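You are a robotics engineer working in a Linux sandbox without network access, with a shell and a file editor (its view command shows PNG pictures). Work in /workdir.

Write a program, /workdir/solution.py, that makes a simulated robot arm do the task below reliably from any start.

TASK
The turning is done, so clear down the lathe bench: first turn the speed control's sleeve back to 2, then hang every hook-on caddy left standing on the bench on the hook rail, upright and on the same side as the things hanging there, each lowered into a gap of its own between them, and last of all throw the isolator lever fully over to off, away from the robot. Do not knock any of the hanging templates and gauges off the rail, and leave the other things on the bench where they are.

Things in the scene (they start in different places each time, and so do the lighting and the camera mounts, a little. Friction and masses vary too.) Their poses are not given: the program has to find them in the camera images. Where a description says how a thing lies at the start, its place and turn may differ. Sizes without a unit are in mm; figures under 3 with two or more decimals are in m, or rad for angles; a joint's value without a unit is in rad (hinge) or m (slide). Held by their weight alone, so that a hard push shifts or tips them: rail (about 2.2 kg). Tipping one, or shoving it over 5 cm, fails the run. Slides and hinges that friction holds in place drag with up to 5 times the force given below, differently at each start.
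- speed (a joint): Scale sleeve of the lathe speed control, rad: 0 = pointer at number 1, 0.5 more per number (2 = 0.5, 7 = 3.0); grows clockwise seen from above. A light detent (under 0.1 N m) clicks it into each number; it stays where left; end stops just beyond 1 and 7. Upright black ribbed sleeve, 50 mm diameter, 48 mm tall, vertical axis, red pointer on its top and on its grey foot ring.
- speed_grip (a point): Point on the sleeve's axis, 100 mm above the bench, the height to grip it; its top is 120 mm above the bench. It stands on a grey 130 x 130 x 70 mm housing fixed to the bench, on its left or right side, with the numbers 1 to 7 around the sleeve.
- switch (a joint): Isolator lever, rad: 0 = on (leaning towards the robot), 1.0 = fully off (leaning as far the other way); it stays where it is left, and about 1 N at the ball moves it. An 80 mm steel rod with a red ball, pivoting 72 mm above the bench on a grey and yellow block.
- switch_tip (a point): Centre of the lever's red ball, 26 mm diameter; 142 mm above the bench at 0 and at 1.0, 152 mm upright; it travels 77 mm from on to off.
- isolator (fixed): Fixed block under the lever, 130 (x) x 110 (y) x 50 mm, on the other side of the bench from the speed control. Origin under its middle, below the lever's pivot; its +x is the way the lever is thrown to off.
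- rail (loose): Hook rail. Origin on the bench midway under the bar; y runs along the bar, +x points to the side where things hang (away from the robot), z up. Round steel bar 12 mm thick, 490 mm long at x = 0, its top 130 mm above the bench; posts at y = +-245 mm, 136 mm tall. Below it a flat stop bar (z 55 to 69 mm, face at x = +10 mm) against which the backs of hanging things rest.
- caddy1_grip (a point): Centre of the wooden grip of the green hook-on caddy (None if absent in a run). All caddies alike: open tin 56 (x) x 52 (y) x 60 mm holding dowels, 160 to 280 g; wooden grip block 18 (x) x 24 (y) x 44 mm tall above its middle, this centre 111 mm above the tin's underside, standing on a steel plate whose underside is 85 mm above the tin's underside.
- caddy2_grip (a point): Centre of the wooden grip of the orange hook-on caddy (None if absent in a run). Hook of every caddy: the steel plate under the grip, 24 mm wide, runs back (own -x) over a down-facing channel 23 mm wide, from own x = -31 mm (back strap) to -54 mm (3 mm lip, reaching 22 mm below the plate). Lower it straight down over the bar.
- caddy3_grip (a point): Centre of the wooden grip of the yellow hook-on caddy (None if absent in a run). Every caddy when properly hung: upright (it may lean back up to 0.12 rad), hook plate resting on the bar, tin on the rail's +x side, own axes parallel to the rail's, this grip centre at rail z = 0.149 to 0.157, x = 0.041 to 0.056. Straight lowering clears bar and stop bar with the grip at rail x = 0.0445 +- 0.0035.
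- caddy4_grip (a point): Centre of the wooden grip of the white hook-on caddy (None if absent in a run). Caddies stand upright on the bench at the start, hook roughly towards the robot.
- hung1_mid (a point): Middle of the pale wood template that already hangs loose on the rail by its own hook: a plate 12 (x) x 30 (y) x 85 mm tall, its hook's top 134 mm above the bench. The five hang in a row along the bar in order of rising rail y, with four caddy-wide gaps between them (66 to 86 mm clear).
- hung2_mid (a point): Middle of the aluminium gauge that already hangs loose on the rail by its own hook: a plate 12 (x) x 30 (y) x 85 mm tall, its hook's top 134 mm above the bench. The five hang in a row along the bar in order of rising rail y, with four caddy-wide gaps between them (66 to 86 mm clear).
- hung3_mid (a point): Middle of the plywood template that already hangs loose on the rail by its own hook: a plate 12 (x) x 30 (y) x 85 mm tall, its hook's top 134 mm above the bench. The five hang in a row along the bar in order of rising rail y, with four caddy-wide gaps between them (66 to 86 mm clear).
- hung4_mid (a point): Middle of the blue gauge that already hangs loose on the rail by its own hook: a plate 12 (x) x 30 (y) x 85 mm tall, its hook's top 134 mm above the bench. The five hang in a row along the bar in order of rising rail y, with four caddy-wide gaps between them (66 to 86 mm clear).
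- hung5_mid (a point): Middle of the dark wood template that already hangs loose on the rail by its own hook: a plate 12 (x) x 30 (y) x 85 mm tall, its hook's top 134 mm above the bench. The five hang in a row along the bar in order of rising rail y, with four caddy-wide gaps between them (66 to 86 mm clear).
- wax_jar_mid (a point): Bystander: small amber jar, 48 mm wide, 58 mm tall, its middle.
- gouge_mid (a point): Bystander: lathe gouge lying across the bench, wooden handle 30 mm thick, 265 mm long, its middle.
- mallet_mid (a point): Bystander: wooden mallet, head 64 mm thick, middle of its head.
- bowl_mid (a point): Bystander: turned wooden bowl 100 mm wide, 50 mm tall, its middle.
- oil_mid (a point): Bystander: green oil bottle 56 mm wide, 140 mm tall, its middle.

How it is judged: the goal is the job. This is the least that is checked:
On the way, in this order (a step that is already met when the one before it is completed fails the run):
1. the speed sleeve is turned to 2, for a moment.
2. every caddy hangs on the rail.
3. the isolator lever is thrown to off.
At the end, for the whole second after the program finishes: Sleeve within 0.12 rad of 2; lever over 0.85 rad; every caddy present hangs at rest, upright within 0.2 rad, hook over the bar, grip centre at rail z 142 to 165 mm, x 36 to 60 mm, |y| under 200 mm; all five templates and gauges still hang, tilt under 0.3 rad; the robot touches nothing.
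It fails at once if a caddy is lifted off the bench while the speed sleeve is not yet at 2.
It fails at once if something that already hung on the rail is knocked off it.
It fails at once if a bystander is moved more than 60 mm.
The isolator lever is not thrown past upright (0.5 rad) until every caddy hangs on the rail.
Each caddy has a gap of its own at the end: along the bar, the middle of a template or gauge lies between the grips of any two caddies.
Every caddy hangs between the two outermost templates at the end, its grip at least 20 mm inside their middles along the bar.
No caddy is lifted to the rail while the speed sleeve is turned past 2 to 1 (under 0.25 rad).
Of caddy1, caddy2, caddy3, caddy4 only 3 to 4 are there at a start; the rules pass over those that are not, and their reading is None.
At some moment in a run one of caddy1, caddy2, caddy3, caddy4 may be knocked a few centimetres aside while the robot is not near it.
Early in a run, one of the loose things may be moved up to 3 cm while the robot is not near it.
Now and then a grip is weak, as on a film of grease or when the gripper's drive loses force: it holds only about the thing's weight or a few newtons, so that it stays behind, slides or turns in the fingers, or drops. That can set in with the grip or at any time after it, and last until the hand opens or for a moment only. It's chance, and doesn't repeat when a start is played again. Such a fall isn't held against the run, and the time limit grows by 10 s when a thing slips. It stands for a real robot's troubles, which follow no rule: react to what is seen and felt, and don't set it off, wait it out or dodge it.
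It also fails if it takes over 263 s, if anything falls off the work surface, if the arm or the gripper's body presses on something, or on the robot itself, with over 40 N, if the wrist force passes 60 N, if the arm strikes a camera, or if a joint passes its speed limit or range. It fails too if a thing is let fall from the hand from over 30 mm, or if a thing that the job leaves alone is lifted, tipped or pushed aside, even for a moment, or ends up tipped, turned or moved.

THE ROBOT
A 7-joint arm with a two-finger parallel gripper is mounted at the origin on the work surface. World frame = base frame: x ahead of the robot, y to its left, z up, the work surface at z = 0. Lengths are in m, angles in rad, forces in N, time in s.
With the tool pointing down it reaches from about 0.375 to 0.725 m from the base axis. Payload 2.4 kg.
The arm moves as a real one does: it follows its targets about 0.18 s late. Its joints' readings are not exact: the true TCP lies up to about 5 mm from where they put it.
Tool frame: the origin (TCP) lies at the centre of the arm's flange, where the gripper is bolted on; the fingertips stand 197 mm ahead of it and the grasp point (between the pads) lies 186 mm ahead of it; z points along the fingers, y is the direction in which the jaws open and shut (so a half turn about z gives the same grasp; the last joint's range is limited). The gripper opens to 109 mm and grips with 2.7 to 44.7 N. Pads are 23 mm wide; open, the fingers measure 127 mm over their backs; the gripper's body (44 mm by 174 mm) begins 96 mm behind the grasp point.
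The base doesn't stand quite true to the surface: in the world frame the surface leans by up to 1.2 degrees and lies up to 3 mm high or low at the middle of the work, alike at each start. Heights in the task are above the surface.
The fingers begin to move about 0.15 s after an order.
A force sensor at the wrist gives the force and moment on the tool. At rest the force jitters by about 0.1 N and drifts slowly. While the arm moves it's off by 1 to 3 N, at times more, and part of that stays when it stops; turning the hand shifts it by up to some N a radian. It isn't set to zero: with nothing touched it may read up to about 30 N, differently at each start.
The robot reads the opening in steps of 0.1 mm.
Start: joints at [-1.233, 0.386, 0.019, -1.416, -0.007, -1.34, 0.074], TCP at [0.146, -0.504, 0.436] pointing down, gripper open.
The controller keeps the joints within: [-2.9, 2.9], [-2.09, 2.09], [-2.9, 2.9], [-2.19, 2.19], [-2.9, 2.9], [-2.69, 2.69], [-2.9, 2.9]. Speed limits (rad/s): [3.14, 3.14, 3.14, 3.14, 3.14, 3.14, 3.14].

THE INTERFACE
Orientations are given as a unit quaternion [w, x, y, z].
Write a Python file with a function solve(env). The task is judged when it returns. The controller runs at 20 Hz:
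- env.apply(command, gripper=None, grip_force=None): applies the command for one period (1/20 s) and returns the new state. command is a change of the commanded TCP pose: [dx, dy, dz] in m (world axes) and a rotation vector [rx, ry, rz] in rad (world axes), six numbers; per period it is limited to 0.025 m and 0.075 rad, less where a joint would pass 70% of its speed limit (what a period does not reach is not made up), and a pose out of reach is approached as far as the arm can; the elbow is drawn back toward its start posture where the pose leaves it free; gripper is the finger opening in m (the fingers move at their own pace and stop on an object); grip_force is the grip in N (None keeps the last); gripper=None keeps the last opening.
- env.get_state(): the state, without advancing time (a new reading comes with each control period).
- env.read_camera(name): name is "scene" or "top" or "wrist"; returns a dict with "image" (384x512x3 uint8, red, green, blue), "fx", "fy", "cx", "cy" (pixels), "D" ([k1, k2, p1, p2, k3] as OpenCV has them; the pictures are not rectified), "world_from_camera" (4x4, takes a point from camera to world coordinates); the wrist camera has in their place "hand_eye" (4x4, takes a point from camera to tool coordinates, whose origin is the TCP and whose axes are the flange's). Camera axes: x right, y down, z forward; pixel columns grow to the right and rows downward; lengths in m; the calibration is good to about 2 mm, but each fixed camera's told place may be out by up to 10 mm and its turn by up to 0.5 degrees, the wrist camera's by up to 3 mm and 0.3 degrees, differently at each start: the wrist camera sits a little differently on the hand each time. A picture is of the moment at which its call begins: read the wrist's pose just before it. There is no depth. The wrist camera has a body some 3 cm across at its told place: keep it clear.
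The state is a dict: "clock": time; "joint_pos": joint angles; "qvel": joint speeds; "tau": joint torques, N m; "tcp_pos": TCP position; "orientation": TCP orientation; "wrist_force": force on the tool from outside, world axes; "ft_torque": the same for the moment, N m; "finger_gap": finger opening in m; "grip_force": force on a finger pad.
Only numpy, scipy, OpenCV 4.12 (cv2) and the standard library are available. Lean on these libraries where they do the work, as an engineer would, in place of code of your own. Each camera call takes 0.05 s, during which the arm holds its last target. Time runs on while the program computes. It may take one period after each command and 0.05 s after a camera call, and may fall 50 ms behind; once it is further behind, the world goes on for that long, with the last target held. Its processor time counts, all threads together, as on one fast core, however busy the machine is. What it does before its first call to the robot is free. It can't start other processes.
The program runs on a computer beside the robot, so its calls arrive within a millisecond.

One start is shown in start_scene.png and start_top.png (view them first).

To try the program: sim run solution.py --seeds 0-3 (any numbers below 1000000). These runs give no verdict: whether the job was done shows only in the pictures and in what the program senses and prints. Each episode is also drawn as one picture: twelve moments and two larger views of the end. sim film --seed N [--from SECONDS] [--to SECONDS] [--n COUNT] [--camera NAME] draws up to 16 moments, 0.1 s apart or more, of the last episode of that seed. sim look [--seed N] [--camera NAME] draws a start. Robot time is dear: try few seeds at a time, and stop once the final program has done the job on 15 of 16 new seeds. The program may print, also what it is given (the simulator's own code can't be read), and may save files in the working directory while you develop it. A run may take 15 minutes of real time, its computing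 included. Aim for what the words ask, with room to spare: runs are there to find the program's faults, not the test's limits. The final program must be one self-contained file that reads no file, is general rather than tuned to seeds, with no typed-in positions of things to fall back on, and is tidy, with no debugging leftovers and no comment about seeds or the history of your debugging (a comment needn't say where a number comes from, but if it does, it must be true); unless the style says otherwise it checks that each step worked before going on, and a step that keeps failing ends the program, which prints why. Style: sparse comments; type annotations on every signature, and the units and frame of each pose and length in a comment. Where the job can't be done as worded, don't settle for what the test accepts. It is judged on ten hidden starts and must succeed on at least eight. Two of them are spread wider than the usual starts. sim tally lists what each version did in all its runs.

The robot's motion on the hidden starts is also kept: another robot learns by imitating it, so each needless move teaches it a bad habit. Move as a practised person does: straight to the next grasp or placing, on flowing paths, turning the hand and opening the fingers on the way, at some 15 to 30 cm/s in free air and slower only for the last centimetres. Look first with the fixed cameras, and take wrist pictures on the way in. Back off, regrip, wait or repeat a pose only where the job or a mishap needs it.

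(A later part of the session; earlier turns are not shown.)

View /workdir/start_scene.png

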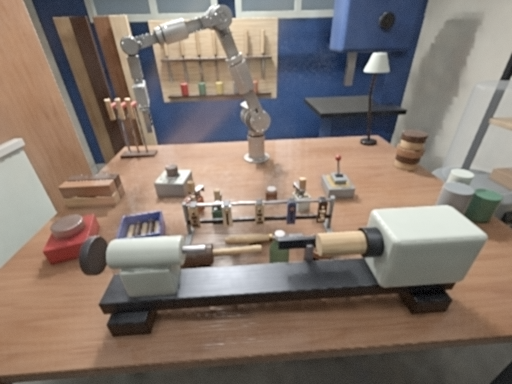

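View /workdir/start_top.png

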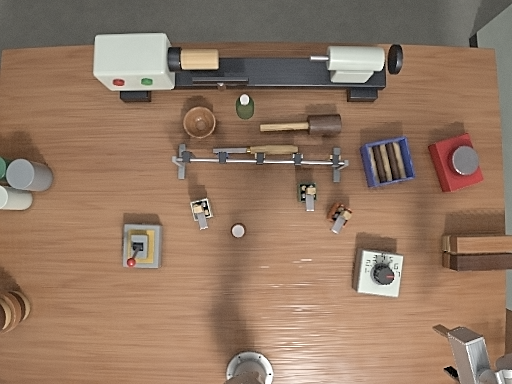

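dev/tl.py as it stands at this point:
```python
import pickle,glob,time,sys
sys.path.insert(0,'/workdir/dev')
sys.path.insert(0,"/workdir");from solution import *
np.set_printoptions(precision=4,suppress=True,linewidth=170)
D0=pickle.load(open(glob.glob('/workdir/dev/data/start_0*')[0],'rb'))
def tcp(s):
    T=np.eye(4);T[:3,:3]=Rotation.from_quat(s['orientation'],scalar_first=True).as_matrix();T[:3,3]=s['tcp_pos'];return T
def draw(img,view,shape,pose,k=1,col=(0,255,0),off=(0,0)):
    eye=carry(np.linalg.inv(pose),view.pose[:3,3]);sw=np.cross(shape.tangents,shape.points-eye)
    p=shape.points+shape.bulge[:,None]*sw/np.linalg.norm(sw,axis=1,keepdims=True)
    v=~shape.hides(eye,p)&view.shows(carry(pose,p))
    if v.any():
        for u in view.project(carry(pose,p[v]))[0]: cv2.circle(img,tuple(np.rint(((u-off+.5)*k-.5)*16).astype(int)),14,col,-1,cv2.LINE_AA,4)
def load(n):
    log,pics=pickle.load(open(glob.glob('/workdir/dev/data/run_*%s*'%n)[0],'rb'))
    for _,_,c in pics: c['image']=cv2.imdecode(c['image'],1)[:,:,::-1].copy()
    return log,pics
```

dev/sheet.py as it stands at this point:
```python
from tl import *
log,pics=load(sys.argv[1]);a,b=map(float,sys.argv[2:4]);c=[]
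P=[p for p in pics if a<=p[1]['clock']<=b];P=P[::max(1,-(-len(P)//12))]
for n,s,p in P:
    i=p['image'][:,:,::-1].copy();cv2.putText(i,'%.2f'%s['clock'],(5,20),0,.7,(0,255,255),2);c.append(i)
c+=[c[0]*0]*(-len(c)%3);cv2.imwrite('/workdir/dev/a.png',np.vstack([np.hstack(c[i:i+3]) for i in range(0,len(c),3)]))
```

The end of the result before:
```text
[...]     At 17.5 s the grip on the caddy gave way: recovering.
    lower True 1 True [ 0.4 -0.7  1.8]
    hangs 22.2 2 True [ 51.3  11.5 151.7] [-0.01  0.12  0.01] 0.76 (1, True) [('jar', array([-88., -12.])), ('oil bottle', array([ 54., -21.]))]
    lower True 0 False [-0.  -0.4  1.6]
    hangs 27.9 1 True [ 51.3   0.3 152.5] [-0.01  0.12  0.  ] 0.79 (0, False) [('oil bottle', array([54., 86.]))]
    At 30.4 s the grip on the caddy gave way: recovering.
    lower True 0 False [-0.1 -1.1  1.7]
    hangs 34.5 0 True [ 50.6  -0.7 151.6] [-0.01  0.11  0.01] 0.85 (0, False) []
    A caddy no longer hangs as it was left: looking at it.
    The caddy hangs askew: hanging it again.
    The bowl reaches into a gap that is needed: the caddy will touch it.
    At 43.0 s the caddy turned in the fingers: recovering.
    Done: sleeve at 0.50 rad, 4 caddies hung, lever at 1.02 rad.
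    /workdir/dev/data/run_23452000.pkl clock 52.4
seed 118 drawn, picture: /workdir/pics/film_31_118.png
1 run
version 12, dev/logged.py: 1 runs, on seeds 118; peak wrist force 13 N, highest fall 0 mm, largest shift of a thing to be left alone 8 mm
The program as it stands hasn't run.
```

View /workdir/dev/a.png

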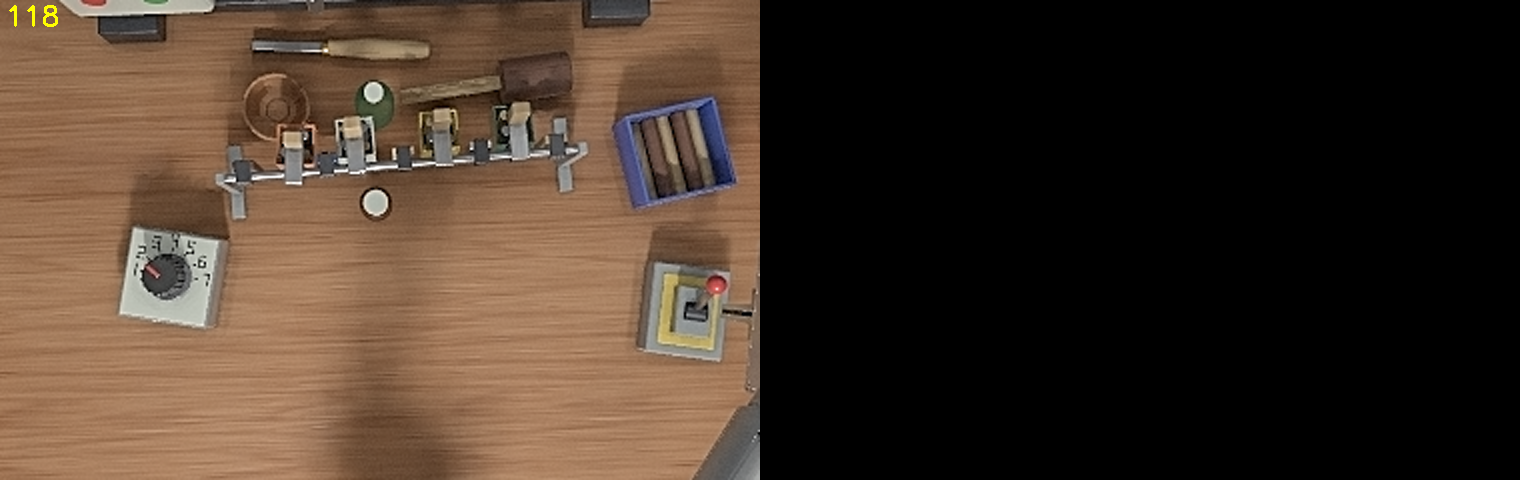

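```bash
cd /workdir/dev; python - <<'E'
from tl import *
log,pics=load('2000')
for a,b in ((10.1,10.9),(17.0,17.6),(29.9,30.5),(11.3,12.2),(41.9,43.2)):
    print(a,[(round(s['clock'],2),round(s['finger_gap']*1e3,1),round(s['grip_force'],1),round(s['tcp_pos'][2]*1e3),round(s['wrist_force'][2],1)) for _,_,s in log if a<s['clock']<b][::2])
E
python sheet.py 2000 38.5 47
```

View /workdir/dev/a.png

```text
10.1 [(10.13, 56.0, 0.0, 292, np.float64(9.5)), (10.23, 46.9, 0.0, 290, np.float64(10.2)), (10.33, 32.9, 0.0, 289, np.float64(10.3)), (10.43, 18.2, 0.4, 289, np.float64(10.2)), (10.53, 17.9, 35.0, 288, np.float64(9.4)), (10.68, 17.9, 14.6, 289, np.float64(8.3)), (10.78, 18.0, 13.0, 290, np.float64(9.1)), (10.88, 21.1, 0.0, 293, np.float64(10.3))]
17.0 [(17.03, 52.8, 0.0, 293, np.float64(10.4)), (17.13, 40.1, 0.0, 292, np.float64(10.4)), (17.23, 25.6, 0.0, 292, np.float64(10.2)), (17.33, 17.9, 35.0, 292, np.float64(12.7)), (17.43, 17.9, 35.0, 292, np.float64(14.3)), (17.58, 17.9, 15.3, 292, np.float64(9.4))]
29.9 [(29.93, 46.9, 0.0, 294, np.float64(10.5)), (30.03, 32.9, 0.0, 293, np.float64(10.5)), (30.13, 18.2, 0.2, 293, np.float64(10.4)), (30.23, 17.9, 35.0, 293, np.float64(12.1)), (30.38, 17.9, 15.0, 293, np.float64(11.3)), (30.48, 18.0, 13.4, 293, np.float64(9.0))]
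11.3 [(11.33, 52.8, 0.0, 295, np.float64(10.8)), (11.43, 40.1, 0.0, 293, np.float64(10.0)), (11.53, 25.6, 0.0, 292, np.float64(10.2)), (11.63, 17.9, 34.9, 291, np.float64(14.9)), (11.73, 17.9, 34.9, 291, np.float64(18.8)), (11.88, 17.9, 34.8, 291, np.float64(11.7)), (11.98, 17.9, 34.8, 295, np.float64(6.4)), (12.13, 17.9, 34.8, 319, np.float64(7.2))]
41.9 [(41.93, 17.9, 34.8, 336, np.float64(10.6)), (42.08, 17.9, 34.8, 336, np.float64(10.8)), (42.18, 17.9, 34.8, 337, np.float64(6.5)), (42.33, 17.9, 34.7, 355, np.float64(8.4)), (42.43, 17.9, 34.7, 374, np.float64(7.2)), (42.58, 17.9, 34.7, 406, np.float64(8.5)), (42.73, 17.9, 34.7, 426, np.float64(8.4)), (42.83, 17.9, 34.7, 432, np.float64(6.9)), (42.98, 17.9, 34.7, 437, np.float64(8.1)), (43.13, 17.9, 34.7, 437, np.float64(7.7))]
```

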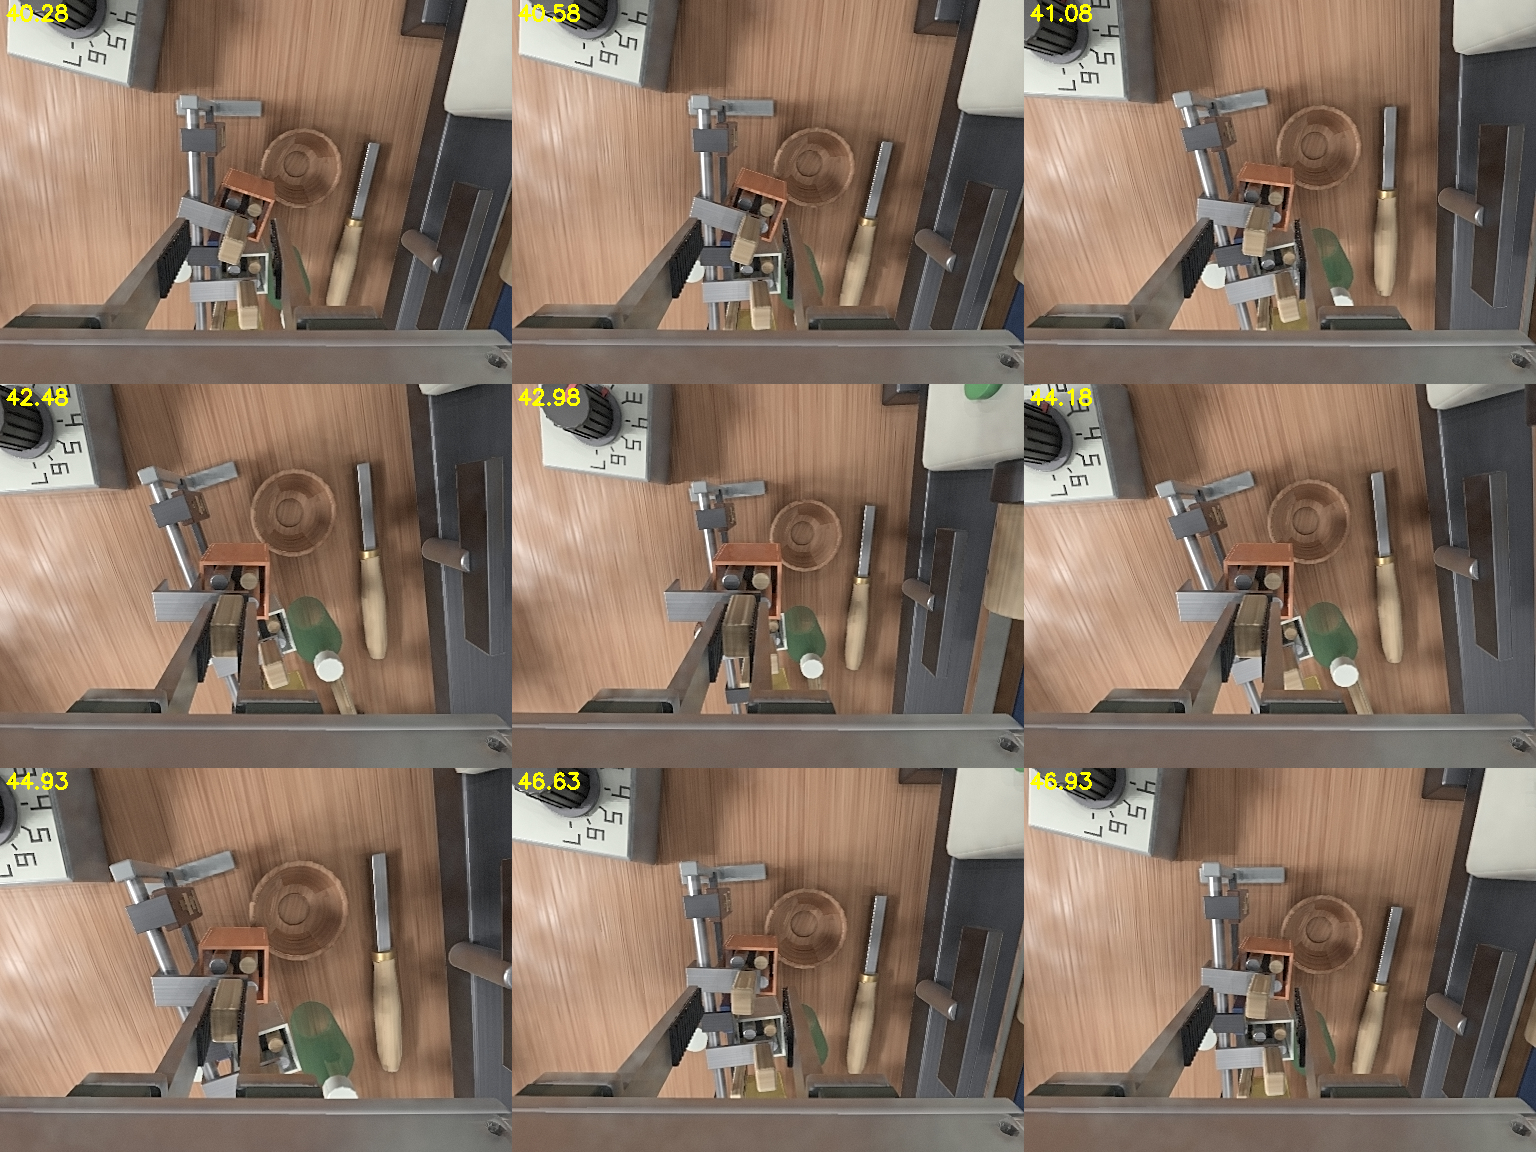

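```bash
cd /workdir; awk 'length>120' solution.py; python - <<'E'
import ast,re
src=open('/workdir/solution.py').read();t=ast.parse(src)
for n in ast.walk(t):
    if isinstance(n,ast.FunctionDef):
        if n.returns is None or any(a.annotation is None and a.arg!='self' for a in n.args.args): print('ann',n.name)
        if len(re.findall(r'\b'+n.name+r'\b',src))<2: print('unused',n.name)
for w in set(re.findall(r'\b[A-Z][A-Z_]{2,}\b',src)):
    if len(re.findall(r'\b'+w+r'\b',src))<2: print('once',w)
E
sed -n '/^class Job/,$p' solution.py
```

```text
once HOUGH_GRADIENT
once BORDER_REPLICATE
class Job:
    """The whole task, and what is known of the bench."""

    def __init__(self, env: Any) -> None:
        self.env = env
        self.arm = Arm(env)
        self.hand_eye = calibrate_wrist(env)  # pose of the wrist camera in the tool frame
        self.top_shift = np.zeros(3)  # m, world: brings the top camera into line with the wrist camera
        self.standing: list[Thing] = []
        self.hung: dict[int, Thing] = {}  # by gap
        self.total = 0  # caddies
        self.inspected: set[int] = set()  # gaps that were checked again from close by
        self.held: Optional[Array] = None  # pose of the carried caddy in the tool frame
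        self.carry_height = CRUISE  # m, world z of the grasp point with a caddy
        self.setting = 3.0  # rad: the end of the scale, until the pointer has been read
        view, (bench, reach) = self.top_view(), self.work_area()
        self.dial = find_fixture(view, "speed control", DIAL, DIAL_PATTERN, bench, reach)
        self.isolator = find_fixture(view, "isolator", ISOLATOR, ISOLATOR_PATTERN, bench, reach)
        self.rail = find_rail(view, bench, (0.25, 0.25), 0.45)
        if self.rail is None:
            raise Failure("the rail with its five templates is not to be seen")
        self.bystanders = find_bystanders(view, self.rail.pose)
        self.find_caddies(view, 1.2, 4)
        if self.total < 3:
            raise Failure(f"only {self.total} caddies are to be seen")

    # ---- looking

    def wrist_view(self) -> View:
        self.arm.state = self.env.get_state()
        tool = self.arm.tool()
        return View(self.env.read_camera("wrist"), tool @ self.hand_eye,
                    [(hand_shape(self.arm.state["finger_gap"]), tool)])

    def top_view(self) -> View:
        tool = self.arm.tool()
        links = Shape().solid(-100, np.hypot(*tool[:2, 3]) / MM + 60, -75, 75, 300, 700)  # mm, along the arm's bearing
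        shot = self.env.read_camera("top")
        return View(shot, make_pose(self.top_shift) @ shot["world_from_camera"],
                    [(links, make_pose([0, 0, 0], bearing(tool[:3, 3]))),
                     (hand_shape(self.arm.state["finger_gap"]), tool)])

    def work_area(self) -> tuple[Array, tuple[float, float]]:
        """The region to search, the bench within the arm's reach: its centre's pose and half sizes (m, world)."""
        return make_pose([0.5, 0.0, self.top_shift[2]]), (0.3, 0.6)

    def find_caddies(self, view: View, yaw_reach: float, most: int) -> None:
        """Update the standing caddies, looking within `yaw_reach` (rad) of world x; hidden ones stay as they were."""
        fits = [(score, fit_from_afar(view, CADDY, pose)) for score, pose in
                search(view, CADDY_PATTERN, *self.work_area(), np.arange(-yaw_reach, yaw_reach, 0.12), 7)]
        found = []
        for score, estimate in fits:
            place = estimate.pose[:3, 3]
            on_rail = carry(np.linalg.inv(self.rail.pose), place)
            if (score * estimate.support > 0.15 and view.shows(carry(estimate.pose, CADDY.points)).mean() > 0.8
                    and (abs(on_rail[0]) > 0.03 or abs(on_rail[1]) > 0.28)
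                    and all(apart(place, other.place) > 0.04 for other in self.hung.values())):
                found.append(estimate)
        unseen = list(self.standing)
        for estimate in sorted(found, key=lambda new: min((apart(new.pose[:3, 3], old.place) for old in unseen),
                                                          default=0.0)):
            nearest = min(unseen, key=lambda old: apart(estimate.pose[:3, 3], old.place), default=None)
            moved = np.inf if nearest is None else apart(estimate.pose[:3, 3], nearest.place)
            if moved < 0.1:
                unseen.remove(nearest)
                if moved > 0.012 or not np.isfinite(nearest.fixed_at):
                    nearest.estimate, nearest.fixed_at = estimate, -np.inf
            elif len(self.standing) + len(self.hung) < most:
                self.standing.append(Thing(CADDY, CADDY_PATTERN, estimate, 0.55, 0.5))
        self.total = max(self.total, len(self.standing) + len(self.hung))

    def update_rail(self, view: View) -> None:
        """See whether the rail has moved, if the top camera has a clear view of it."""
        if view.shows(carry(self.rail.pose, self.rail.shape.points)).mean() > 0.95:
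            self.rail = find_rail(view, self.rail.pose, (0.05, 0.05), 0.15) or self.rail

    def release_and_look(self, opening: float) -> None:
        """Open the fingers to an opening (m), using the time they take to see what has moved on the bench."""
        self.arm.opening = opening
        self.arm.step()
        view = self.top_view()
        if not np.isfinite(self.rail.fixed_at):
            self.update_rail(view)
        for bystander in self.bystanders:
            bystander.update_from_top(view)
        self.find_caddies(view, 1.2, self.total if np.isfinite(self.rail.fixed_at) else 4)
        self.arm.release(opening)

    def watch(self, *things: Thing) -> None:
        """Take a wrist picture and update the given things."""
        view = self.wrist_view()
        view.blockers += [(CADDY, caddy.pose) for caddy in self.hung.values() if caddy not in things]
        for thing in things:
            neighbours = [*self.standing, *self.hung.values()] if thing in self.standing else []
            thing.follow(view, self.arm.state["clock"], neighbours)

    def just_seen(self, thing: Thing) -> bool:
        return self.arm.state["clock"] - thing.fixed_at < 0.6

    # ---- the empty hand

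    def reach(self, thing: Thing, spot: Array, twist: float, opening: float, also: Sequence[Thing] = ()) -> bool:
        """Bring the grasp point down on a spot (m, the thing's frame), the hand yawed by `twist` (rad) from the
        thing, with the fingers at `opening` (m), watching it and `also` other things; False if it is not found."""
        arm = self.arm
        arm.trimming = True
        yaw = yaw_of(thing.pose) + twist

        def steer() -> None:
            self.watch(thing, *also)
            arm.go_level(carry(thing.pose, spot), yaw + wrap(yaw_of(thing.pose) + twist - yaw))

        def steer_down() -> None:
            steer()
            arm.go_height(carry(thing.pose, spot)[2])

        def lined_up() -> bool:
            return (self.just_seen(thing) and arm.level_left() < 0.03 and arm.state["finger_gap"] > opening - 0.02
                    and arm.yaw_left() < 0.25)

        if apart(to_point(arm.goal), carry(thing.pose, spot)) > 0.008 or not self.just_seen(thing):
            leave_at = min(arm.point()[2] + 0.05, CRUISE - 0.015)  # the fingertips are then above what they held
            arm.go_height(CRUISE, SPEED if arm.goal[2] < CRUISE else 0.05)
            arm.run(lambda: arm.planned(arm.time)[2] >= leave_at)
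        arm.opening = opening
        arm.go_level(carry(thing.pose, spot), yaw)
        if not arm.run(lined_up, steer, arm.time_left() + 1.5):
            return False
        arm.go_height(carry(thing.pose, spot)[2], 0.17)
        arm.run(lambda: arm.point()[2] < arm.goal[2] + 0.035, steer_down, 3.0)
        return arm.run(lambda: arm.near_goal(9 * MM), limit=2.0)

    def grasp_twist(self, pose: Array, yaw: float) -> float:
        """Hand yaw (rad) from a thing's own that puts the jaws along its x, the nearer way to a world `yaw`."""
        own, facing = yaw_of(pose), bearing(pose[:3, 3])
        twists = np.pi * np.array([-1.5, -0.5, 0.5, 1.5])
        return min(twists[np.abs(own + twists - facing) < TWIST_LIMIT], key=lambda twist: abs(own + twist - yaw))

    # ---- the speed control

    def read_setting(self) -> None:
        setting = read_dial(self.wrist_view(), self.dial.pose)
        if setting is None:
            raise Failure("the speed control's pointer is not to be seen from the wrist")
        self.setting = setting

    def set_speed(self) -> None:
        arm, from_top = self.arm, self.dial.place.copy()
        yaw = self.turning_yaw()
        if not self.reach(self.dial, SLEEVE_GRASP, yaw - yaw_of(self.dial.pose), 0.075):
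            raise Failure("could not line up on the speed control")
        self.top_shift = self.dial.place - from_top
        for thing in (self.isolator, self.rail, *self.standing, *self.bystanders):
            thing.place[:] += self.top_shift
        for _ in range(TRIES):
            if abs(arm.close() - 0.05) < 0.008:
                self.turn_sleeve()
            self.release_and_look(0.07)
            self.read_setting()
            if abs(self.setting - SLEEVE_TARGET) < 0.07:
                return
            print(f"The sleeve stands at {self.setting:.2f} rad: gripping it again.")
            arm.go_level(carry(self.dial.pose, SLEEVE_GRASP), self.turning_yaw())
            arm.run(lambda: not arm.strokes)
        raise Failure("the speed sleeve will not go to 2")

    def turning_yaw(self) -> float:
        """The nearest world hand yaw (rad) from which the wrist can make the whole turn."""
        facing, turn = bearing(self.dial.place), self.setting - SLEEVE_TARGET
        return float(np.clip(self.arm.goal[3], facing - TWIST_LIMIT + max(0.0, 0.2 - turn),
                             facing + TWIST_LIMIT - max(0.0, turn + 0.2)))

    def turn_sleeve(self) -> None:
        """Turn the gripped sleeve to 2, giving up early if it stays behind the fingers."""
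        arm = self.arm
        arm.trimming = False
        self.read_setting()
        start, setting = yaw_of(arm.tool()), self.setting

        def slipped() -> bool:
            return behind > 0.25

        def check() -> None:
            nonlocal behind
            self.read_setting()
            behind = abs(wrap(self.setting - setting + yaw_of(arm.tool()) - start))

        behind = 0.0
        arm.go_level(to_point(arm.goal), arm.goal[3] + self.setting - SLEEVE_TARGET)
        arm.run(lambda: slipped() or not arm.strokes, check)
        arm.halt()
        arm.run(lambda: abs(wrap(yaw_of(arm.tool()) - arm.goal[3])) < 0.02, limit=0.4)

    # ---- the caddies

    def gap_pose(self, gap: int, side: int = 0, snug: bool = False) -> Array:
        """A caddy's world pose in the middle of a gap or to one side (+-1 along rail y); if `snug`, as close to the
        template and the stop bar as it can go."""
        low, high = (self.rail.hooks + self.rail.estimate.slides)[gap:gap + 2]
        inset, margin = (0.002, 0.002) if snug else (0.0, 0.006)  # m, rail x and y
        slack = max(0.0, (high - low) / 2 - TEMPLATE_HALF_WIDTH - TIN[1] - margin)
        return self.rail.pose @ make_pose([HUNG_X - inset, (low + high) / 2 + side * slack, HUNG_Z])

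    def crowding(self, pose: Array, wanted: float) -> float:
        """By how much (m) the bystanders come closer than `wanted` (m) to the tin of a caddy at a world pose."""
        return sum(max(0.0, wanted - clearance(pose, other.place, other.radius)) for other in self.bystanders)

    def touched(self, pose: Array, depth: float = 0.0) -> list[Bystander]:
        """The bystanders that reach more than `depth` (m) into the tin of a caddy at a world pose."""
        return [other for other in self.bystanders if clearance(pose, other.place, other.radius) < -depth]

    def best_seat(self, gap: int) -> tuple[int, bool]:
        """The side and snugness for `gap_pose` that keep best clear of the bystanders."""
        seats = [(side, snug) for snug in (False, True) for side in (0, -1, 1)]
        seat = min(seats, key=lambda seat: round(self.crowding(self.gap_pose(gap, *seat), 0.005), 3))
        touched = self.touched(self.gap_pose(gap, *seat))
        if touched and all(other.height < LOW_RIM for other in touched):
            # A rim under one corner would tip the caddy sideways; under its middle it does not.
            return min(seats[:3], key=lambda seat: apart(self.gap_pose(gap, *seat)[:3, 3], touched[0].place))
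        return seat

    def choose(self) -> tuple[Thing, int]:
        """The next caddy and its gap: the start of the shortest round that keeps clear of other things."""
        free = {gap: self.gap_pose(gap, *self.best_seat(gap))
                for gap in range(len(self.rail.hooks) - 1) if gap not in self.hung}

        def tall(pose: Array, depth: float) -> list[str]:
            return [other.name for other in self.touched(pose, depth) if other.height > LOW_RIM]

        poses = {gap: pose for gap, pose in free.items() if not tall(pose, 0.014)}
        if not poses:
            raise Failure(f"the {tall(free.popitem()[1], 0.0)[0]} stands in the last gap and is not to be moved")
        crowding = {gap: self.crowding(pose, 0.015) + 0.03 * len(tall(pose, 0.0)) for gap, pose in poses.items()}
        in_way = {(caddy, gap): clearance(pose, caddy.place, 0.065) < 0
                  for caddy in self.standing for gap, pose in poses.items()}
        start = to_point(self.arm.goal)

        def cost(plan: tuple[Sequence[Thing], Sequence[int]]) -> float:
            total, here = 0.0, start
            for index, (caddy, gap) in enumerate(zip(*plan)):
                total += apart(here, caddy.place) + 100 * crowding[gap]
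                here = poses[gap][:3, 3]
                total += 1.5 * apart(caddy.place, here) + 10 * sum(in_way[later, gap] for later in plan[0][index + 1:])
            return total + apart(here, self.isolator.place)

        count = min(len(self.standing), len(poses))
        order, gaps = min(product(permutations(self.standing, count), permutations(poses, count)), key=cost)
        return order[0], gaps[0]

    def hang_all(self) -> None:
        mishaps = 0
        while len(self.hung) < self.total:
            if not self.standing:
                raise Failure("a caddy has fallen over or stands where it cannot be picked up")
            caddy, gap = self.choose()
            try:
                self.pick(caddy)
                self.lift_and_carry(caddy, gap)
                self.hook_on(caddy, gap)
                mishaps = 0
            except Mishap as trouble:
                print(f"At {self.arm.state['clock']:.1f} s {trouble}: recovering.")
                self.recover(caddy, gap)
                mishaps += 1
                if mishaps >= TRIES:
                    raise Failure(f"{mishaps} tries at a caddy failed, the last because {trouble}") from None
                if isinstance(trouble, RailLost):
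                    self.look_again()

    def pick(self, caddy: Thing) -> None:
        """Take a standing caddy by its grip and note its pose in the tool frame."""
        arm = self.arm
        twist = self.grasp_twist(caddy.pose, arm.goal[3])
        spot = CADDY_GRASP + [0.025 * caddy.pose[2, 0], 0, 0]  # m, caddy frame: one that leans straightens on its hook
        if not self.reach(caddy, spot, twist, CADDY_OPENING, [self.rail]):
            raise Mishap("a caddy was not where it had been")
        if abs(arm.close() - 0.018) > 0.004:
            raise Mishap("the fingers missed the grip")
< truncated lines 281-309 >
...e caddy turned in the fingers")

    def hand_over(self, pose: Array) -> tuple[Array, float]:
        """World grasp point (m) and hand yaw (rad) that bring the held caddy's plate to that of a world pose."""
        yaw = yaw_of(pose) + np.copysign(np.pi / 2, self.held[1, 0])
        offset = Rotation.from_euler("xz", [np.pi, yaw]).apply(carry(self.held, HOOK_SEAT) - GRASP_POINT)
        return carry(pose, HOOK_SEAT) - offset, yaw

    def clearing_heights(self, across: Stroke, caddy: Thing, times: Array) -> Array:
        """World z (m) that the grasp point must keep above at the given times (s) of a level stroke."""
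        # What is in the way, as (world place, radius, top above the bench), all in m.
        discs = [(carry(self.rail.pose, [0.005, y, 0]), 0.02, RAIL_TOP) for y in np.arange(-0.24, 0.25, 0.02)]
        discs += [(other.place, 0.02, HUNG_TOP) for other in self.hung.values()]
        discs += [(other.place, 0.06, 0.133) for other in self.standing if other is not caddy]
        discs += [(carry(self.isolator.pose, ball_at(0.0)), 0.02, LEVER_TOP), (self.isolator.place, 0.085, 0.09),
                  (self.dial.place, 0.03, 0.12), (self.dial.place, 0.095, 0.07)]
        discs += [(other.place, other.radius, other.height) for other in self.bystanders]
        places, radii, tops = (np.array(column) for column in zip(*discs))
        body = carry(self.held, [[0, 0, 0], [-0.04, 0, 0]]) * [1, -1, 0]  # middles of tin and hook, seen from above
        heights = []
        for time in times:
            polar = self.arm.goal + across.progress(across.start + time) * across.change
            centres = carry(make_pose(to_point(polar), polar[3]), body)
            room = np.linalg.norm(centres[:, None, :2] - places[:, :2], axis=2) - radii - [[0.046], [0.03]]
            heights.append(tops[(room < 0).any(0)].max(initial=0.07))
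        return np.array(heights) + self.rail.place[2] + HEADROOM + CADDY_GRASP[2]

    def lift_and_carry(self, caddy: Thing, gap: int) -> None:
        """Raise the caddy and swing it over its gap, rounding the corner as far as the things about allow."""
        arm = self.arm
        point, yaw = self.hand_over(self.gap_pose(gap, self.best_seat(gap)[0]))
        across = arm.stroke_to(np.r_[point[:2], arm.goal[2]], yaw)
        times = np.arange(0.15, across.duration + PERIOD, PERIOD)
        needed = self.clearing_heights(across, caddy, times)
        start, calm = arm.goal[2], arm.force()[2]
        self.carry_height = max(needed.max(), self.rail.place[2] + RAIL_TOP + HEADROOM + CADDY_GRASP[2])
        lift = arm.go_height(self.carry_height, 0.22)
        delay = next(delay for delay in np.arange(0, lift.duration + 2 * PERIOD, PERIOD) if all(
            start + lift.change[2] * lift.progress(lift.start + delay + time) > z - 3 * MM
            for time, z in zip(times, needed)))

        def lifted() -> bool:
            self.check_held()
            if self.sag() > 7 * MM or arm.state["grip_force"] < 0.5 * GRIP_FORCE:
                raise Mishap("the grip on the caddy gave way")
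            if arm.force()[2] - calm > 16.0:
                raise Mishap("the caddy caught on something")
            return arm.time >= lift.start + delay

        def steer() -> None:
            view = self.follow_held()
            for other in self.bystanders:
                if apart(other.place, point) < 0.15:
                    other.place = other.refined(view, np.r_[other.place[:2], self.rail.place[2]])
            arm.go_level(*self.hand_over(self.gap_pose(gap, self.best_seat(gap)[0])))
            arm.go_height(self.carry_height + max(0.0, self.sag()))

        def over_gap() -> bool:
            self.check_held()
            return arm.state["clock"] - self.rail.fixed_at < 1.0 and arm.level_left() < 4 * MM and arm.yaw_left() < 0.05

        arm.run(lifted, self.follow_held)
        arm.add(replace(across, start=arm.time))
        if not arm.run(over_gap, steer, across.duration + 2.0):
            raise RailLost("the rail was not where it had been")

    def lower(self, gap: int, side: int, snug: bool) -> bool:
        """Lower the caddy until its plate rests on the bar; False if it meets something sooner."""
        arm = self.arm
        forces = deque([arm.force()[2]], 11)  # N, along the fingers

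        def seat() -> tuple[Array, float]:  # world grasp point (m) and yaw (rad); snug only between the templates
            return self.hand_over(self.gap_pose(gap, side, snug and arm.point()[2] < arm.goal[2] + 0.06))

        def height() -> float:  # m, of the plate above the bar
            return arm.point()[2] - seat()[0][2]

        def steer() -> None:
            self.follow_held()
            point, yaw = seat()
            arm.go_level(point, yaw)
            arm.go_height(point[2] + 8 * MM)

        def pressed() -> bool:
            self.check_held()
            forces.append(arm.force()[2])
            return np.median(forces) - forces[-1] > (2.5 if height() < 10 * MM else 5.0)  # noisier at speed

        arm.go_height(seat()[0][2] + 8 * MM, 0.14)
        arm.run(lambda: pressed() or arm.planned(arm.time)[2] < arm.goal[2] + 8 * MM, steer, 3.0)
        arm.trimming = False
        if not pressed():
            arm.go_level(*seat())
            arm.go_height(arm.goal[2] - 17 * MM, 0.022)
            arm.run(lambda: pressed() or height() < -6 * MM, limit=1.5)
        arm.halt()
        arm.goal[2] = arm.point()[2]
        return height() < 11 * MM

    def hook_on(self, caddy: Thing, gap: int) -> None:
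        """Lower the caddy, let go, and see on the way up that it hangs."""
        arm, (side, snug) = self.arm, self.best_seat(gap)
        for other in self.touched(self.gap_pose(gap, side, snug)):
            print(f"The {other.name} reaches into a gap that is needed: the caddy will touch it.")
        if not self.lower(gap, side, snug):
            print("The caddy met something on the way down: raising it to line up again.")
            arm.trimming = True
            arm.go_height(arm.goal[2] + 0.025)
            arm.run(lambda: not arm.strokes, self.follow_held)
            if not self.lower(gap, side, False):
                raise RailLost("the caddy would not go down on the bar")
        caddy.estimate, self.held = rough(CADDY, arm.tool() @ self.held), None
        self.release_and_look(CADDY_OPENING)
        arm.go_height(CRUISE)
        arm.run(lambda: arm.planned(arm.time)[2] > CRUISE - 0.025)
        if not arm.run(lambda: self.hangs(caddy, gap), limit=0.6):
            raise Mishap("the caddy did not stay on the bar")
        self.standing.remove(caddy)
        self.hung[gap] = caddy

    def hangs(self, caddy: Thing, gap: int) -> bool:
        """Whether a wrist picture shows a caddy hanging properly where it was let go."""
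        view = self.wrist_view()
        starts = [caddy.pose @ resting_pose(slide * MM) for slide in range(-3, 6, 2)]
        found = max((fit(view, CADDY, Estimate(start, spread(0.003, 0.003, 0.03, 0.03))) for start in starts),
                    key=lambda estimate: estimate.support)
        return found.support > 0.5 and self.is_seated(found.pose, gap)

    def is_seated(self, pose: Array, gap: int) -> bool:
        """Whether a caddy at a world pose hangs upright and square in a gap."""
        local = np.linalg.inv(self.gap_pose(gap)) @ pose
        x, y, z = carry(local, [0, 0, 0.111]) + [HUNG_X, 0, HUNG_Z]  # m: the grip's rail x and z, y from the middle
        in_place = 0.037 < x < 0.059 and abs(y) < 0.04 and 0.143 < z < 0.164
        return in_place and tilt_of(local) < 0.18 and abs(yaw_of(local)) < ASKEW

    def recover(self, caddy: Thing, gap: int) -> None:
        """After a mishap: put down what is still held, and find out where the caddy now is."""
        arm = self.arm
        arm.halt()
        arm.trimming = True
        if self.held is not None and arm.state["finger_gap"] > 0.012:
            self.put_back(caddy)
        self.held = None
        arm.release(CADDY_OPENING)
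        if apart(arm.point(), self.gap_pose(gap)[:3, 3]) < 0.03:
            self.standing.remove(caddy)
            self.inspect_gap(caddy, gap)
        elif not arm.run(lambda: caddy.fixed_at >= arm.state["clock"], lambda: self.watch(caddy), 0.5):
            self.standing.remove(caddy)
            self.look_again()

    def put_back(self, caddy: Thing) -> None:
        """Stand the held caddy on the bench where it came from."""
        arm = self.arm
        if apart(to_point(arm.goal), caddy.place) > 0.02:
            arm.go_height(self.carry_height + self.sag())
            arm.run(lambda: not arm.strokes)
            arm.go_level(caddy.place, wrap(yaw_of(caddy.pose) + np.copysign(np.pi / 2, self.held[1, 0])))
            arm.run(lambda: arm.level_left() < 4 * MM)

        def steer() -> None:
            self.follow_held()
            arm.go_height(caddy.place[2] + CADDY_GRASP[2] + self.sag() + 2 * MM, 0.2)

        arm.go_height(caddy.place[2] + CADDY_GRASP[2] + self.sag() + 2 * MM, 0.2)
        arm.run(lambda: (arm.near_goal(4 * MM) and arm.time_left() < 0.25) or arm.state["finger_gap"] < 0.012,
                steer, 2.5)
        arm.halt()

    def move_empty(self, point: Array, yaw: float) -> None:
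        """Take the empty hand up and over a world point (m) with a hand yaw (rad)."""
        arm = self.arm
        arm.go_height(max(CRUISE, arm.goal[2]))
        arm.run(lambda: arm.planned(arm.time)[2] > CRUISE - 0.015)
        arm.opening = CADDY_OPENING
        arm.go_level(point, yaw)
        arm.run(lambda: arm.near_goal(0.01))

    def inspect_gap(self, caddy: Thing, gap: int) -> None:
        """Look from close by for a caddy in a gap, and list it as hung or as still to be picked up."""
        rest = self.gap_pose(gap) @ resting_pose(0.0)
        self.move_empty(rest[:3, 3], yaw_of(rest) + self.grasp_twist(rest, self.arm.goal[3]))
        probe = Thing(CADDY, HUNG_PATTERN, Estimate(rest, spread(0.003, 0.004, 0.05, 0.03)), yaw_reach=0.45)
        for _ in range(TRIES):
            self.arm.step()
            probe.follow(self.wrist_view(), self.arm.state["clock"])
        seen = self.just_seen(probe)
        if seen:
            caddy.estimate, caddy.fixed_at = probe.estimate, probe.fixed_at
        if self.is_seated(caddy.pose, gap) if seen else self.hangs(caddy, gap):
            self.hung[gap] = caddy
            self.inspected.add(gap)
        elif seen:
            print("The caddy hangs askew: hanging it again.")
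            self.standing.append(caddy)
        else:
            print("The caddy is not on the rail.")
            self.look_again()

    def look_again(self) -> None:
        """Swing the arm out of the top camera's way and look for the rail and for caddies at any yaw."""
        arm = self.arm
        for aside in np.array([-0.9, 0.9]) * np.copysign(1.0, arm.goal[1]):
            self.move_empty(to_point(np.array([0.42, aside, 0])), arm.goal[3] + aside - arm.goal[1])
            view = self.top_view()
            self.update_rail(view)
            self.find_caddies(view, np.pi, self.total)
            if len(self.standing) + len(self.hung) == self.total:
                return

    def all_still_hang(self) -> bool:
        """Check the hung caddies with the top camera; False if the hand had to go and look at one from close by."""
        view = self.top_view()
        for gap in self.hung.keys() - self.inspected:
            rest = self.gap_pose(gap) @ resting_pose(3 * MM)
            if view.shows(carry(rest, CADDY.points)).mean() < 0.95:
                continue
            fits = [(score, fit(view, CADDY, Estimate(pose, spread(0.005, 0.001, 0.04, 0.1)), (2, 1, 1)))
                    for yaws in ([0.0], np.linspace(-0.45, 0.45, 11))
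                    for score, pose in search(view, HUNG_PATTERN, rest, (0.015, 0.04), yaws)]
            score, found = max(fits, key=lambda match: match[0] * match[1].support)
            if score < 0.2 or abs(yaw_of(np.linalg.inv(rest) @ found.pose)) > ASKEW:
                print("A caddy no longer hangs as it was left: looking at it.")
                self.update_rail(view)
                self.inspect_gap(self.hung.pop(gap), gap)
                return False
        return True

    # ---- the isolator

    def reach_lever(self, angle: float) -> None:
        """Bring the closed fingers down behind the ball of the lever at an angle (rad)."""
        twist = self.grasp_twist(self.isolator.pose, self.arm.goal[3])
        if not self.reach(self.isolator, ball_at(angle) + BEHIND_BALL - [0.01, 0, 0.009], twist, 0.0):
            raise Failure("could not line up on the isolator lever")

    def push_lever(self) -> float:
        """Push the ball over with the back of the fingers and rise clear; the lever's angle (rad) then."""
        arm, frame = self.arm, self.isolator.pose
        end, calm = ball_at(1.0) + BEHIND_BALL, arm.force()  # m in the isolator's frame, N in the tool's
        arm.trimming = False
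        push = arm.go_level(carry(frame, end - [0.008, 0, 0]), arm.goal[3], 0.11)
        # The fingers rise and sink with the ball, which would otherwise wedge under their friction.
        arm.add(Stroke(np.array([0, 0, 0.016, 0]), push.start + 0.1, 0.45 * push.duration, 0.15 * push.duration))
        arm.add(Stroke(np.array([0, 0, -0.006, 0]), push.start + 0.7 * push.duration, 0.4, 0.2))
        arm.run(lambda: arm.level_left() < 6 * MM)
        arm.go_level(carry(frame, end + [0.004, 0, 0]), arm.goal[3], 0.03)
        arm.run(lambda: np.linalg.norm(arm.force() - calm) > 15.0
                or carry(np.linalg.inv(frame), arm.point())[0] > end[0] - 0.5 * MM, limit=1.0)
        arm.halt()
        arm.go_level(carry(frame, end - [0.012, 0, 0]), arm.goal[3])
        arm.wait(0.15)
        arm.go_height(CRUISE)
        arm.run(lambda: arm.point()[2] > CRUISE - 0.01, limit=2.0)
        angle = read_lever(self.wrist_view(), frame)
        if angle is None:
            raise Failure("the lever's ball is not to be seen")
        return angle

    def run(self) -> None:
        """Do the three steps in order; raises Failure if one of them cannot be done."""
        self.set_speed()
        for _ in range(TRIES):
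            self.hang_all()
            self.reach_lever(0.0)
            if self.all_still_hang():
                break
        else:
            raise Failure("the caddies do not stay on the rail")
        for _ in range(TRIES):
            angle = self.push_lever()
            if angle > 0.92:
                print(f"Done: sleeve at {self.setting:.2f} rad, {self.total} caddies hung, lever at {angle:.2f} rad.")
                return
            print(f"The lever stands at {angle:.2f} rad: pushing it again.")
            self.reach_lever(angle)
        raise Failure("the isolator lever will not go over to off")


def solve(env: Any) -> None:
    try:
        Job(env).run()
    except Failure as failure:
        print(f"Stopped: {failure}.")
```

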